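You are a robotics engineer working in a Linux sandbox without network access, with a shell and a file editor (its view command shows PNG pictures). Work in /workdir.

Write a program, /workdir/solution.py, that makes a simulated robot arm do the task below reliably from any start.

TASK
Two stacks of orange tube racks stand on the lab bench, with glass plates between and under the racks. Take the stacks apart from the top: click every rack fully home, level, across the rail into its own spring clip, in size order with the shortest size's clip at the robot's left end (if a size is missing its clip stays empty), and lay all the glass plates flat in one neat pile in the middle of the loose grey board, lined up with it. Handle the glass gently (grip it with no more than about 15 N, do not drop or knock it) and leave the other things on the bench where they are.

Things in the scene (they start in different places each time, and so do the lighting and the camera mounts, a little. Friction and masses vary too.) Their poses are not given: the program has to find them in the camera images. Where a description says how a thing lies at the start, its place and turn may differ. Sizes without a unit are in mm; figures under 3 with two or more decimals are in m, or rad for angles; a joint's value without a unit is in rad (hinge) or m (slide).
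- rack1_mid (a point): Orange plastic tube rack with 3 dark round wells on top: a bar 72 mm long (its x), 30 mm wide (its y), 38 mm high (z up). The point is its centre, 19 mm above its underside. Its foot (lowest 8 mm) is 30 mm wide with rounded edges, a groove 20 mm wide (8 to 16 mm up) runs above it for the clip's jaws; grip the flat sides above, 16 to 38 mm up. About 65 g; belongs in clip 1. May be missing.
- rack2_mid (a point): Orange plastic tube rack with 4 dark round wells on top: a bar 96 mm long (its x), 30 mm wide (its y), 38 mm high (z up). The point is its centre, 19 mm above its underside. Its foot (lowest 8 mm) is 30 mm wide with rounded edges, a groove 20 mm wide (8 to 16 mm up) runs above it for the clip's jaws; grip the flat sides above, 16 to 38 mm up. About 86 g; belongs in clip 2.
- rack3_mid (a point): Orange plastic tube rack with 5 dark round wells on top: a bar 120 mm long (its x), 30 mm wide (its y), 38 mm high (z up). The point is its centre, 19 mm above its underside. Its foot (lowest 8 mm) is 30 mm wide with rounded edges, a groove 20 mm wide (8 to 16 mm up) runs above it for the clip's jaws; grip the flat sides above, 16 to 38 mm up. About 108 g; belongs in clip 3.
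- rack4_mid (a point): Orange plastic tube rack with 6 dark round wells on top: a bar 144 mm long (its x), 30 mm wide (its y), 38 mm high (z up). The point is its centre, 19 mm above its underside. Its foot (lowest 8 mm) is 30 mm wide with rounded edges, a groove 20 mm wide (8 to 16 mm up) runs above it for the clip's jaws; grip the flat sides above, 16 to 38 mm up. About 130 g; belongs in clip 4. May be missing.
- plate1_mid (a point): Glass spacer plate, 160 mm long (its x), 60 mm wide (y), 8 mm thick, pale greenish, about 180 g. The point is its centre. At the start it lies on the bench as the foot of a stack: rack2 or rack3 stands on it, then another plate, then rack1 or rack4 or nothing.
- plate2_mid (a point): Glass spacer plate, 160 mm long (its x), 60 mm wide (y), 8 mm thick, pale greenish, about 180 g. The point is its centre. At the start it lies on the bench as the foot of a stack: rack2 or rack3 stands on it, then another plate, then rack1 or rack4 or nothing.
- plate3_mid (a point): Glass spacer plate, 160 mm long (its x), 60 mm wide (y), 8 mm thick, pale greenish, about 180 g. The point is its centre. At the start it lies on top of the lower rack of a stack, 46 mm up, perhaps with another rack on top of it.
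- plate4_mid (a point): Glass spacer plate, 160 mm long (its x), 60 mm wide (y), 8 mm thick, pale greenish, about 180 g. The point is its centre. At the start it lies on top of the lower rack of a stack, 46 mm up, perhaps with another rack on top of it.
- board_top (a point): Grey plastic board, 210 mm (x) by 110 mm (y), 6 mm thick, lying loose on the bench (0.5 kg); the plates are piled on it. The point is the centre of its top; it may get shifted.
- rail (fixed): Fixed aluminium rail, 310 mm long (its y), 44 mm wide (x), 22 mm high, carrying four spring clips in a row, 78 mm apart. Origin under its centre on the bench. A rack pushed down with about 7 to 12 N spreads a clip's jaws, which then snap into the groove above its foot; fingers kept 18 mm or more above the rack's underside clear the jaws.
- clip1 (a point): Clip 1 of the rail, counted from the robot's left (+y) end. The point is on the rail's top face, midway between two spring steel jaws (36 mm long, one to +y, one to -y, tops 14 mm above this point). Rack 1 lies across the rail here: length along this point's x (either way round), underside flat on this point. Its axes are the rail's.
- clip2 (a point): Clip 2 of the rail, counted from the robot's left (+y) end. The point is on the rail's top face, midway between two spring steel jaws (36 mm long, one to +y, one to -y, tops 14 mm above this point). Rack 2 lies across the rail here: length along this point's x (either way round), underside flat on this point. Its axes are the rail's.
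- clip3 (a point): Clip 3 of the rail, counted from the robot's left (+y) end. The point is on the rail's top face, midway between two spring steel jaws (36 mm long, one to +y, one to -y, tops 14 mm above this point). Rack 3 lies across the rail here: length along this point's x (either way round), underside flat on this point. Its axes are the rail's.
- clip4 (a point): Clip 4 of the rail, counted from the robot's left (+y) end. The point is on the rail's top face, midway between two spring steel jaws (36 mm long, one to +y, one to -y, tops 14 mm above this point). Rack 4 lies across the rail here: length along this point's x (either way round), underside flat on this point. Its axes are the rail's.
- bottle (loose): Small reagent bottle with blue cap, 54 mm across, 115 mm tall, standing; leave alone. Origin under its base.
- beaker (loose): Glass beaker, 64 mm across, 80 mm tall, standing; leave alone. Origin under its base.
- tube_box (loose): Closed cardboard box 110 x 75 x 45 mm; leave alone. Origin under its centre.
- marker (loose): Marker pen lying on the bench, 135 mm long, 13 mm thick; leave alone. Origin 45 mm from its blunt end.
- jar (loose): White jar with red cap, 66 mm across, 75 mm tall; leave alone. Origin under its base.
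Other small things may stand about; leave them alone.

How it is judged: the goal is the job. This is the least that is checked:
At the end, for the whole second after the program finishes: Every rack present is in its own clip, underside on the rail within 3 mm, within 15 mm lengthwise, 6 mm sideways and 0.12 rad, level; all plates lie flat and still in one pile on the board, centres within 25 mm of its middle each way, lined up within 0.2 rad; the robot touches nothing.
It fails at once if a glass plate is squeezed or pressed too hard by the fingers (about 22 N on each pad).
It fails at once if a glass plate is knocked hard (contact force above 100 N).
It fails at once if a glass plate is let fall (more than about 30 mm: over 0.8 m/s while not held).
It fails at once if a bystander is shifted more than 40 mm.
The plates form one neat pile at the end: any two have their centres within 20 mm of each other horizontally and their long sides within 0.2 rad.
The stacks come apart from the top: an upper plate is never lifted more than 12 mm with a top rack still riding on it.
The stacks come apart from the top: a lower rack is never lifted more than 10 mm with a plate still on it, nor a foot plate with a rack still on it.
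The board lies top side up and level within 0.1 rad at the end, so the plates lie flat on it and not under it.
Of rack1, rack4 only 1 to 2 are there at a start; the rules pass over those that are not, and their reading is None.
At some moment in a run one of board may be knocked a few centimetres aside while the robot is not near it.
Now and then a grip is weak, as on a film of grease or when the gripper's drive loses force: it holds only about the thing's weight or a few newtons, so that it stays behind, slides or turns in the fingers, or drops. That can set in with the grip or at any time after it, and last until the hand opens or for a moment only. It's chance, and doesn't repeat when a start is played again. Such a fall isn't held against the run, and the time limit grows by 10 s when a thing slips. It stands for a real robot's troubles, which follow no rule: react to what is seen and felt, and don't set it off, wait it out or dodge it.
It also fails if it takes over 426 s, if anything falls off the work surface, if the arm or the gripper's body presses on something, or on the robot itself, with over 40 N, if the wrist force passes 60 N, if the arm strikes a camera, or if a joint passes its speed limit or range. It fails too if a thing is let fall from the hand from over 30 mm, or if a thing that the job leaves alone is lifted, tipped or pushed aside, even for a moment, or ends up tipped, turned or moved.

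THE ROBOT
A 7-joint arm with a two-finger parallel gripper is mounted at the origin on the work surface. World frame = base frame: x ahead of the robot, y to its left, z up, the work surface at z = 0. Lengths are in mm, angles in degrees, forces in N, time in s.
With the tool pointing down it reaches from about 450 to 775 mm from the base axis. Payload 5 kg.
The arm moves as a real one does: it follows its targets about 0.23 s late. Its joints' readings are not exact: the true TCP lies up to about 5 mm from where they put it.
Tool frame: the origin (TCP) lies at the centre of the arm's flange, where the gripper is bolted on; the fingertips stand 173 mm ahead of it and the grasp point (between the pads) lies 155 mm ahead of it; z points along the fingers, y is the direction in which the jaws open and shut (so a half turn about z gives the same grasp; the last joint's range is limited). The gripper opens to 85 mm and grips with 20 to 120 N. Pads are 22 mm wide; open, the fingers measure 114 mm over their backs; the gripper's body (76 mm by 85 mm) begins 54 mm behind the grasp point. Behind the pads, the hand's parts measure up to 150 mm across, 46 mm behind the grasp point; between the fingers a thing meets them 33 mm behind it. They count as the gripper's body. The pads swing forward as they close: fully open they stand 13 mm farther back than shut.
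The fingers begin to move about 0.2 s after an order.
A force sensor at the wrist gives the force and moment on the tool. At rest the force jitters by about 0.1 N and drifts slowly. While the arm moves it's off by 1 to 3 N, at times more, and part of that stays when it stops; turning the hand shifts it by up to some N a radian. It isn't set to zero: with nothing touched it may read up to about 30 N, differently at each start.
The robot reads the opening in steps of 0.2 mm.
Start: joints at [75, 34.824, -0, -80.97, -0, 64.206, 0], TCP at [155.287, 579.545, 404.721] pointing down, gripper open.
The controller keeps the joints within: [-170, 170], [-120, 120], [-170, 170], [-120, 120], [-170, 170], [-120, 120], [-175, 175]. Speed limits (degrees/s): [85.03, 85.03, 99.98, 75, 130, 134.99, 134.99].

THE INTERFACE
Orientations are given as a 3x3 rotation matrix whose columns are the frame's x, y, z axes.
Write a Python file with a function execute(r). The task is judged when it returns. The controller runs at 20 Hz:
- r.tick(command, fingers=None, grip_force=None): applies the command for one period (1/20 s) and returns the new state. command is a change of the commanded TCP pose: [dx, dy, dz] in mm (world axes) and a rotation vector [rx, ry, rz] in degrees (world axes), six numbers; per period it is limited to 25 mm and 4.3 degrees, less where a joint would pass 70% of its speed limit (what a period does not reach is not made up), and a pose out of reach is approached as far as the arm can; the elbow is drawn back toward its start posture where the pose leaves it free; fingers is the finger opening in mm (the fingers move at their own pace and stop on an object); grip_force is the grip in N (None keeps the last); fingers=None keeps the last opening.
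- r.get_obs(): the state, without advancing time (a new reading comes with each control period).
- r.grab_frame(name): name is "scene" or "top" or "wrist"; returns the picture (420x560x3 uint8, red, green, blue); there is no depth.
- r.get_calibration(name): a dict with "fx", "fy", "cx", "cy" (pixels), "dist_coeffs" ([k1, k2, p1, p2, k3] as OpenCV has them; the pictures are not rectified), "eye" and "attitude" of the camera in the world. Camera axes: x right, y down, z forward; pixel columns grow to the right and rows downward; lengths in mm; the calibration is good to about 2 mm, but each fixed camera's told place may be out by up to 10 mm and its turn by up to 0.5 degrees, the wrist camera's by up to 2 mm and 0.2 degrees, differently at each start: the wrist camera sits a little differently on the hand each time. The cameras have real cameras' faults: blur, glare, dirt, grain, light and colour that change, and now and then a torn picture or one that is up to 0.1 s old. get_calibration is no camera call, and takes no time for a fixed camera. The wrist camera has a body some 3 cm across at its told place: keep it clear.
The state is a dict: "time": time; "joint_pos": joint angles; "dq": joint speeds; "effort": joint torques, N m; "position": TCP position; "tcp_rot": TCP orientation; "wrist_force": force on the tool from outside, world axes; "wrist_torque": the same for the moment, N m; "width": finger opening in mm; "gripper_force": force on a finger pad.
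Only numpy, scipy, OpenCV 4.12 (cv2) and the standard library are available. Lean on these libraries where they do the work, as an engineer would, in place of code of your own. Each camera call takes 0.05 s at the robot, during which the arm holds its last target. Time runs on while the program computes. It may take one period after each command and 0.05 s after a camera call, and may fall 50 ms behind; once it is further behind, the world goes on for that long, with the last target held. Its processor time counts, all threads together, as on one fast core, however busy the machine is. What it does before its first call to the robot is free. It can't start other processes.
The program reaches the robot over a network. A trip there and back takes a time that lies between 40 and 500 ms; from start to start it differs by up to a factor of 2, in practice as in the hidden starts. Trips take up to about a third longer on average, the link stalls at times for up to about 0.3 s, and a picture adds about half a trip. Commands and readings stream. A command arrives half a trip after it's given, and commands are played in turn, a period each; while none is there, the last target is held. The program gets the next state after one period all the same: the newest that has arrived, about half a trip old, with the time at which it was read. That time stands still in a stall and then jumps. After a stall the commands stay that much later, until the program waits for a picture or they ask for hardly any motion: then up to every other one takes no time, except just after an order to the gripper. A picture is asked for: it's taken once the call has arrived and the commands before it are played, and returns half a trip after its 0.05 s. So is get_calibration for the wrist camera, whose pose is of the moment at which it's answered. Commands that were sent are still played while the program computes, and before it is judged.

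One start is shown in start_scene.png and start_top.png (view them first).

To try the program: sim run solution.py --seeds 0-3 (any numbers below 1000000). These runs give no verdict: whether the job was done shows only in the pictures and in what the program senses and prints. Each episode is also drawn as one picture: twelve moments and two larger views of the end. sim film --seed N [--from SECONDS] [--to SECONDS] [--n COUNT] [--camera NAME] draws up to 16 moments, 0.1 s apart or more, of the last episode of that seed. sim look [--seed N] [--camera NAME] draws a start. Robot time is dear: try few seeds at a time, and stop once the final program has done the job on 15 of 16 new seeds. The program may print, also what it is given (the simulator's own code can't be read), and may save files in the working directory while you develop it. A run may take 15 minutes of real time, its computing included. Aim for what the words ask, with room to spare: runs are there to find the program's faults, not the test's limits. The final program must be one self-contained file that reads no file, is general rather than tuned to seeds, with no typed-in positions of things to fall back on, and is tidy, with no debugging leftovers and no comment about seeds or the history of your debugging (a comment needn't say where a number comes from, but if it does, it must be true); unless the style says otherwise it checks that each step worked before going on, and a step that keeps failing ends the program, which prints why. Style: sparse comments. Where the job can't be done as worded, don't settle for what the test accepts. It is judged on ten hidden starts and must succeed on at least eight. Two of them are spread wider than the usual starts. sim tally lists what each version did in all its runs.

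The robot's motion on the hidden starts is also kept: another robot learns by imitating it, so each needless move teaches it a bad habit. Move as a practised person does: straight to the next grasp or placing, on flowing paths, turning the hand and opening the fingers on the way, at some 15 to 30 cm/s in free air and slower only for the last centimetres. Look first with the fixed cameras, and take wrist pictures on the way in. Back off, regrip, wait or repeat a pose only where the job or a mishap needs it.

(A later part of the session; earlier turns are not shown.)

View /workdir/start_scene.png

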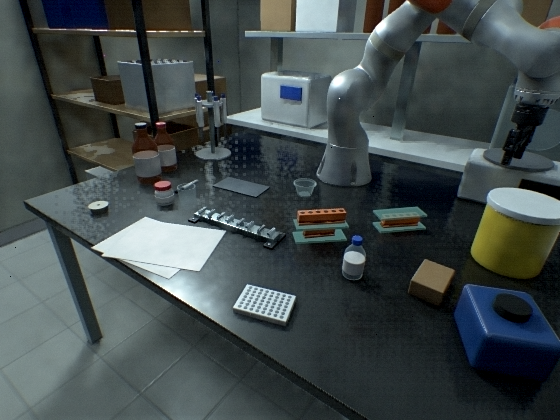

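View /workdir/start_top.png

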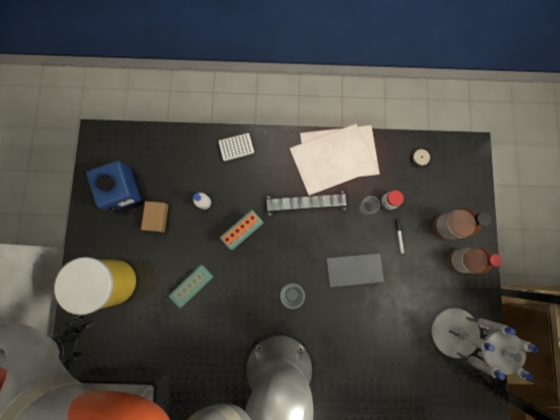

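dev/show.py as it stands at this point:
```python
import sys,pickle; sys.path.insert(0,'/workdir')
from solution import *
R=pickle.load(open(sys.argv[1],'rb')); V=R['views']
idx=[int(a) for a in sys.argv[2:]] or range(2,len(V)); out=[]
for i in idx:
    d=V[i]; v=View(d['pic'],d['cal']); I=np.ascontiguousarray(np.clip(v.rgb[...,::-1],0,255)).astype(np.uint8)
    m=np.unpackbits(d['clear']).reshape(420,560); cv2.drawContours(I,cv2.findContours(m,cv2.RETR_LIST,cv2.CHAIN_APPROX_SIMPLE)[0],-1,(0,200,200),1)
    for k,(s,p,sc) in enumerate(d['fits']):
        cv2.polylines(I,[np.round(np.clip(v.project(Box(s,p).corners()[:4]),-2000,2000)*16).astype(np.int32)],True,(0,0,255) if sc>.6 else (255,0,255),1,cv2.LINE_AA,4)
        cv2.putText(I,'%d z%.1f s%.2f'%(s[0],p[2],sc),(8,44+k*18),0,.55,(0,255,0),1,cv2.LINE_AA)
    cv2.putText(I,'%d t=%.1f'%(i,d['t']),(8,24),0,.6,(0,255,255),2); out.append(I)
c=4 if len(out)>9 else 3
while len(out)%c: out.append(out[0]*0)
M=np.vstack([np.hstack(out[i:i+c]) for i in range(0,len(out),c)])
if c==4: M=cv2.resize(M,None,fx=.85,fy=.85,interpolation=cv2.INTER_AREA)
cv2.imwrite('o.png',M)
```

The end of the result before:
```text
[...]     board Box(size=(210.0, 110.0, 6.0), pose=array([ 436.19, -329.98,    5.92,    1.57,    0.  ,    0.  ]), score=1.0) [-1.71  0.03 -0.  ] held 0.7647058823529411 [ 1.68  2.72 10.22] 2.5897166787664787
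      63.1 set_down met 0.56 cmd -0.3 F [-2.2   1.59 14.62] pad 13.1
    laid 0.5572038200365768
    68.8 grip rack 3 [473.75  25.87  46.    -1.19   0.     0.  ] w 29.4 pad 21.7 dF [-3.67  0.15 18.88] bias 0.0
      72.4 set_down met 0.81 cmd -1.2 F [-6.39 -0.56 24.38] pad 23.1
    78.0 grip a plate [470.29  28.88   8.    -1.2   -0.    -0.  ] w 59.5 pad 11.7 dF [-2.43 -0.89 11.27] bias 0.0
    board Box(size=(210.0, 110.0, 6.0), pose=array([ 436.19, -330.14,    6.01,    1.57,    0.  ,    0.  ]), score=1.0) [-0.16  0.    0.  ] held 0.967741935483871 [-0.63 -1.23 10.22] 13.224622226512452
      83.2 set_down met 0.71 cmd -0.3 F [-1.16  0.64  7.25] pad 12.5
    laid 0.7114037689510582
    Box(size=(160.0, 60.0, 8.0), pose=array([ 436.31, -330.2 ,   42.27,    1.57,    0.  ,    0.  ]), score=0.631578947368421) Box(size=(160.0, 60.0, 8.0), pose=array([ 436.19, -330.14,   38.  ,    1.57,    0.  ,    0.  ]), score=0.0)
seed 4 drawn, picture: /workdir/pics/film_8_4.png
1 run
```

```bash
cd /workdir; python dev/show.py rec/cbbe6701.pkl; python - <<'E'
import pickle,numpy as np
np.set_printoptions(precision=1,suppress=True,linewidth=170)
R=pickle.load(open('rec/cbbe6701.pkl','rb')); T=R['ticks']
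F=np.array([t[2]['wrist_force'] for t in T]); F-=F[0]
for n,a,b in R['events']: print(n,'%.1f'%T[a][2]['time'],F[a:b+16,2].max().round(1), max(t[2]['gripper_force'] for t in T[a:b+16]))
for n,a,b in R['events'][:2]:
    for t,f in zip(T[a:b+18],F[a:b+18]): print(n,'%.2f'%t[2]['time'],'%.1f %.1f'%(t[0][2],t[3][2]),t[1],round(t[2]['width'],1),round(t[2]['gripper_force'],1),f)
E
```

View /workdir/o.png

View /workdir/pics/film_8_4.png

```text
close_on 7.2 23.1 23.341098725795746
set_down 13.9 48.8 26.078404784202576
close_on 19.6 10.1 12.365567833185196
set_down 26.2 16.4 13.878036439418793
close_on 33.7 7.6 20.66727787256241
set_down 37.0 41.5 25.309540629386902
close_on 43.8 11.2 12.29529932141304
set_down 50.5 20.3 14.070084393024445
close_on 56.9 14.1 12.001041322946548
set_down 61.6 28.5 14.400786012411118
close_on 67.8 23.1 22.41604506969452
set_down 70.7 52.3 26.613681614398956
close_on 77.0 14.9 11.986560970544815
set_down 81.8 29.6 14.639755636453629
close_on 7.23 78.5 143.6 32.0 48.4 0.0 [ 1.  -0.8  1.2]
close_on 7.41 78.5 127.6 22.0 46.0 0.0 [ 1.4 -0.3 -0.1]
close_on 7.45 78.5 122.8 22.0 46.0 0.0 [ 1.1 -0.1 -0.1]
close_on 7.50 78.5 117.1 22.0 46.0 0.0 [ 0.9 -0.2  0. ]
close_on 7.55 78.5 111.9 22.0 46.0 0.0 [ 1.5 -0.1  0.1]
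close_on 7.60 78.5 107.2 22.0 46.0 0.0 [1.5 0.2 0.3]
close_on 7.66 78.5 102.2 22.0 46.0 0.0 [1.5 0.5 0. ]
close_on 7.71 78.5 98.3 22.0 46.0 0.0 [ 1.8 -0.2  0.4]
close_on 7.76 78.5 94.6 22.0 46.0 0.0 [ 1.7 -0.4 -0.1]
close_on 7.83 78.5 90.2 22.0 46.0 0.0 [ 1.6 -0.5 -0.3]
close_on 7.88 78.5 87.3 22.0 46.0 0.0 [ 1.9 -0.1 -0.2]
close_on 7.92 78.5 84.8 22.0 46.0 0.0 [ 1.3  0.2 -0.4]
close_on 7.97 78.5 83.2 22.0 46.0 0.0 [ 1.3  0.1 -0.5]
close_on 7.97 78.5 83.2 22.0 46.0 0.0 [ 1.3  0.1 -0.5]
close_on 8.01 78.5 81.9 22.0 46.0 0.0 [ 1.2  0.1 -0.3]
close_on 8.06 78.5 80.7 22.0 46.0 0.0 [ 1.4 -0.2 -0.3]
close_on 8.11 78.5 79.9 22.0 46.0 0.0 [ 1.1 -0.3 -0.3]
close_on 8.22 78.5 79.0 22.0 36.4 0.0 [ 1.4 -0.  -0.1]
close_on 8.28 78.5 78.8 22.0 29.4 23.3 [-1.4 -2.6 23.1]
close_on 8.32 78.5 78.9 22.0 29.4 21.2 [-0.  -1.   9.9]
close_on 8.33 78.9 78.9 22.0 29.4 21.1 [-0.1 -0.7 10. ]
close_on 8.34 80.0 78.9 22.0 29.4 21.1 [-0.4 -1.1 10. ]
close_on 8.39 82.8 78.9 22.0 29.4 21.3 [-0.6 -1.1 11.7]
close_on 8.44 88.0 78.9 22.0 29.4 21.4 [-0.8 -1.2 12.8]
close_on 8.49 95.9 78.9 22.0 29.4 21.5 [-1.  -1.3 13.4]
close_on 8.62 106.0 78.9 22.0 29.4 21.6 [-1.1 -1.5 14.2]
close_on 8.67 117.1 78.9 22.0 29.4 21.6 [-1.3 -1.5 14.2]
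close_on 8.70 128.1 78.9 22.0 29.4 21.6 [-1.2 -1.5 14.1]
close_on 8.75 137.6 78.9 22.0 29.4 21.6 [-1.2 -1.4 14.3]
close_on 8.80 145.2 78.9 22.0 29.4 21.6 [-1.2 -1.5 14.4]
close_on 8.85 150.6 78.9 22.0 29.4 21.6 [-1.3 -1.5 14.5]
close_on 8.91 154.0 78.9 22.0 29.4 21.6 [-1.3 -1.5 14.6]
close_on 8.96 155.9 78.9 22.0 29.4 21.6 [-1.3 -1.6 14.6]
close_on 9.01 156.7 78.9 22.0 29.4 21.6 [-1.3 -1.7 14.2]
close_on 9.07 156.9 78.9 22.0 29.4 21.2 [-0.7 -1.4 10.4]
close_on 9.12 157.0 79.0 22.0 29.4 20.0 [ 1.5 -0.2 -0.6]
close_on 9.18 157.0 79.5 22.0 29.4 20.0 [ 1.1 -0.1 -1.3]
set_down 13.92 87.3 125.0 22.0 29.4 19.9 [ 0.2  1.4 -0.3]
set_down 13.95 80.9 125.0 22.0 29.4 19.9 [ 0.2  1.6 -0.4]
set_down 14.00 75.6 125.0 22.0 29.4 19.9 [ 0.2  1.5 -0.4]
set_down 14.05 71.4 125.0 22.0 29.4 19.9 [ 0.3  1.4 -0.5]
set_down 14.10 68.1 125.0 22.0 29.4 19.9 [ 0.1  1.5 -0.4]
set_down 14.13 65.6 125.0 22.0 29.4 19.9 [ 0.2  1.5 -0.3]
set_down 14.18 63.5 124.9 22.0 29.4 19.9 [ 0.1  1.4 -0.3]
set_down 14.23 61.5 124.7 22.0 29.4 19.9 [ 0.2  1.3 -0. ]
set_down 14.28 59.5 124.1 22.0 29.4 19.9 [ 0.1  0.9 -0. ]
set_down 14.34 57.5 122.4 22.0 29.4 19.9 [-0.2  0.5  0.2]
set_down 14.39 55.5 119.7 22.0 29.4 19.9 [0.3 0.7 0.6]
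set_down 14.44 53.5 115.7 22.0 29.4 19.9 [0.5 0.2 1. ]
set_down 14.52 51.5 107.8 22.0 29.4 19.9 [0.3 0.9 0.5]
set_down 14.57 49.6 101.8 22.0 29.4 19.9 [ 0.1  1.4 -0. ]
set_down 14.62 48.0 95.8 22.0 29.4 19.9 [0.2 1.8 0. ]
set_down 14.67 46.7 89.9 22.0 29.4 19.9 [ 0.3  1.8 -0.8]
set_down 14.71 45.9 85.2 22.0 29.4 19.9 [-0.2  1.9 -1.3]
set_down 14.76 45.5 80.2 22.0 29.4 19.9 [ 0.3  1.  -1. ]
set_down 14.81 45.3 75.8 22.0 29.4 19.9 [ 0.   0.8 -0.8]
set_down 14.86 45.3 72.1 22.0 29.4 19.9 [ 0.3  1.2 -1.2]
set_down 14.88 45.3 70.4 22.0 29.4 19.9 [ 0.6  1.6 -1.5]
set_down 14.93 45.3 67.6 22.0 29.4 19.9 [ 0.1  1.3 -1. ]
set_down 14.98 45.3 65.1 22.0 29.4 20.0 [ 0.2  1.4 -0.7]
set_down 15.03 45.3 62.9 22.0 29.4 19.9 [ 0.3  1.3 -0.7]
set_down 15.10 45.3 60.1 22.0 29.4 20.0 [ 0.   1.5 -0.1]
set_down 15.15 45.3 58.1 22.0 29.4 20.6 [0.2 1.5 4.7]
set_down 15.20 45.3 56.2 22.0 29.4 20.6 [0.5 1.2 5. ]
set_down 15.22 45.3 55.2 22.0 29.4 20.5 [0.4 1.3 3.9]
set_down 15.28 45.3 53.2 22.0 29.4 20.1 [0.5 0.9 1.4]
set_down 15.32 45.3 51.4 22.0 29.4 19.8 [ 0.6  1.3 -2.1]
set_down 15.38 45.3 49.7 22.0 29.4 20.0 [ 0.4  1.3 -3.6]
set_down 15.47 45.3 47.5 22.0 29.4 21.1 [-1.9  1.6  4.9]
set_down 15.52 45.3 47.1 22.0 29.4 23.2 [-4.5  0.9 24.2]
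set_down 15.57 45.3 47.0 46.0 29.4 24.4 [-7.   1.  35.1]
set_down 15.60 45.3 46.9 46.0 29.4 24.8 [-7.7  1.2 38.9]
set_down 15.65 45.3 46.8 46.0 29.4 25.4 [-9.1  1.  43. ]
set_down 15.70 45.3 46.8 46.0 29.4 24.7 [-9.1  1.7 38.8]
set_down 15.75 45.5 46.7 46.0 29.4 25.8 [-9.5  1.  45.6]
set_down 15.79 46.3 46.7 46.0 29.4 25.8 [-10.    0.8  46.7]
set_down 15.84 48.4 46.7 46.0 29.4 25.9 [-10.4   0.8  47.6]
set_down 15.89 52.2 46.7 46.0 29.4 26.0 [-10.4   0.6  48. ]
set_down 15.94 58.2 46.7 46.0 29.4 26.0 [-10.6   0.6  48.5]
set_down 15.98 66.4 46.7 46.0 29.4 26.1 [-10.6   0.7  48.7]
set_down 15.98 76.3 46.7 46.0 29.4 26.1 [-10.6   0.7  48.7]
set_down 16.12 87.2 46.7 46.0 29.4 26.1 [-10.7   0.6  48.8]
set_down 16.17 98.2 46.7 46.0 29.4 26.1 [-10.8   0.6  48.8]
set_down 16.22 108.4 46.7 46.0 29.4 26.1 [-10.8   0.6  48.6]
set_down 16.27 117.1 46.7 46.0 29.4 26.1 [-10.6   0.5  48.4]
set_down 16.32 123.7 46.4 46.0 31.9 0.0 [-2.1  1.  -1.6]
set_down 16.37 128.1 45.6 46.0 39.1 0.0 [ 0.1  1.2 -0.3]
set_down 16.42 130.6 45.4 46.0 45.4 0.0 [-0.   1.3  0.2]
```

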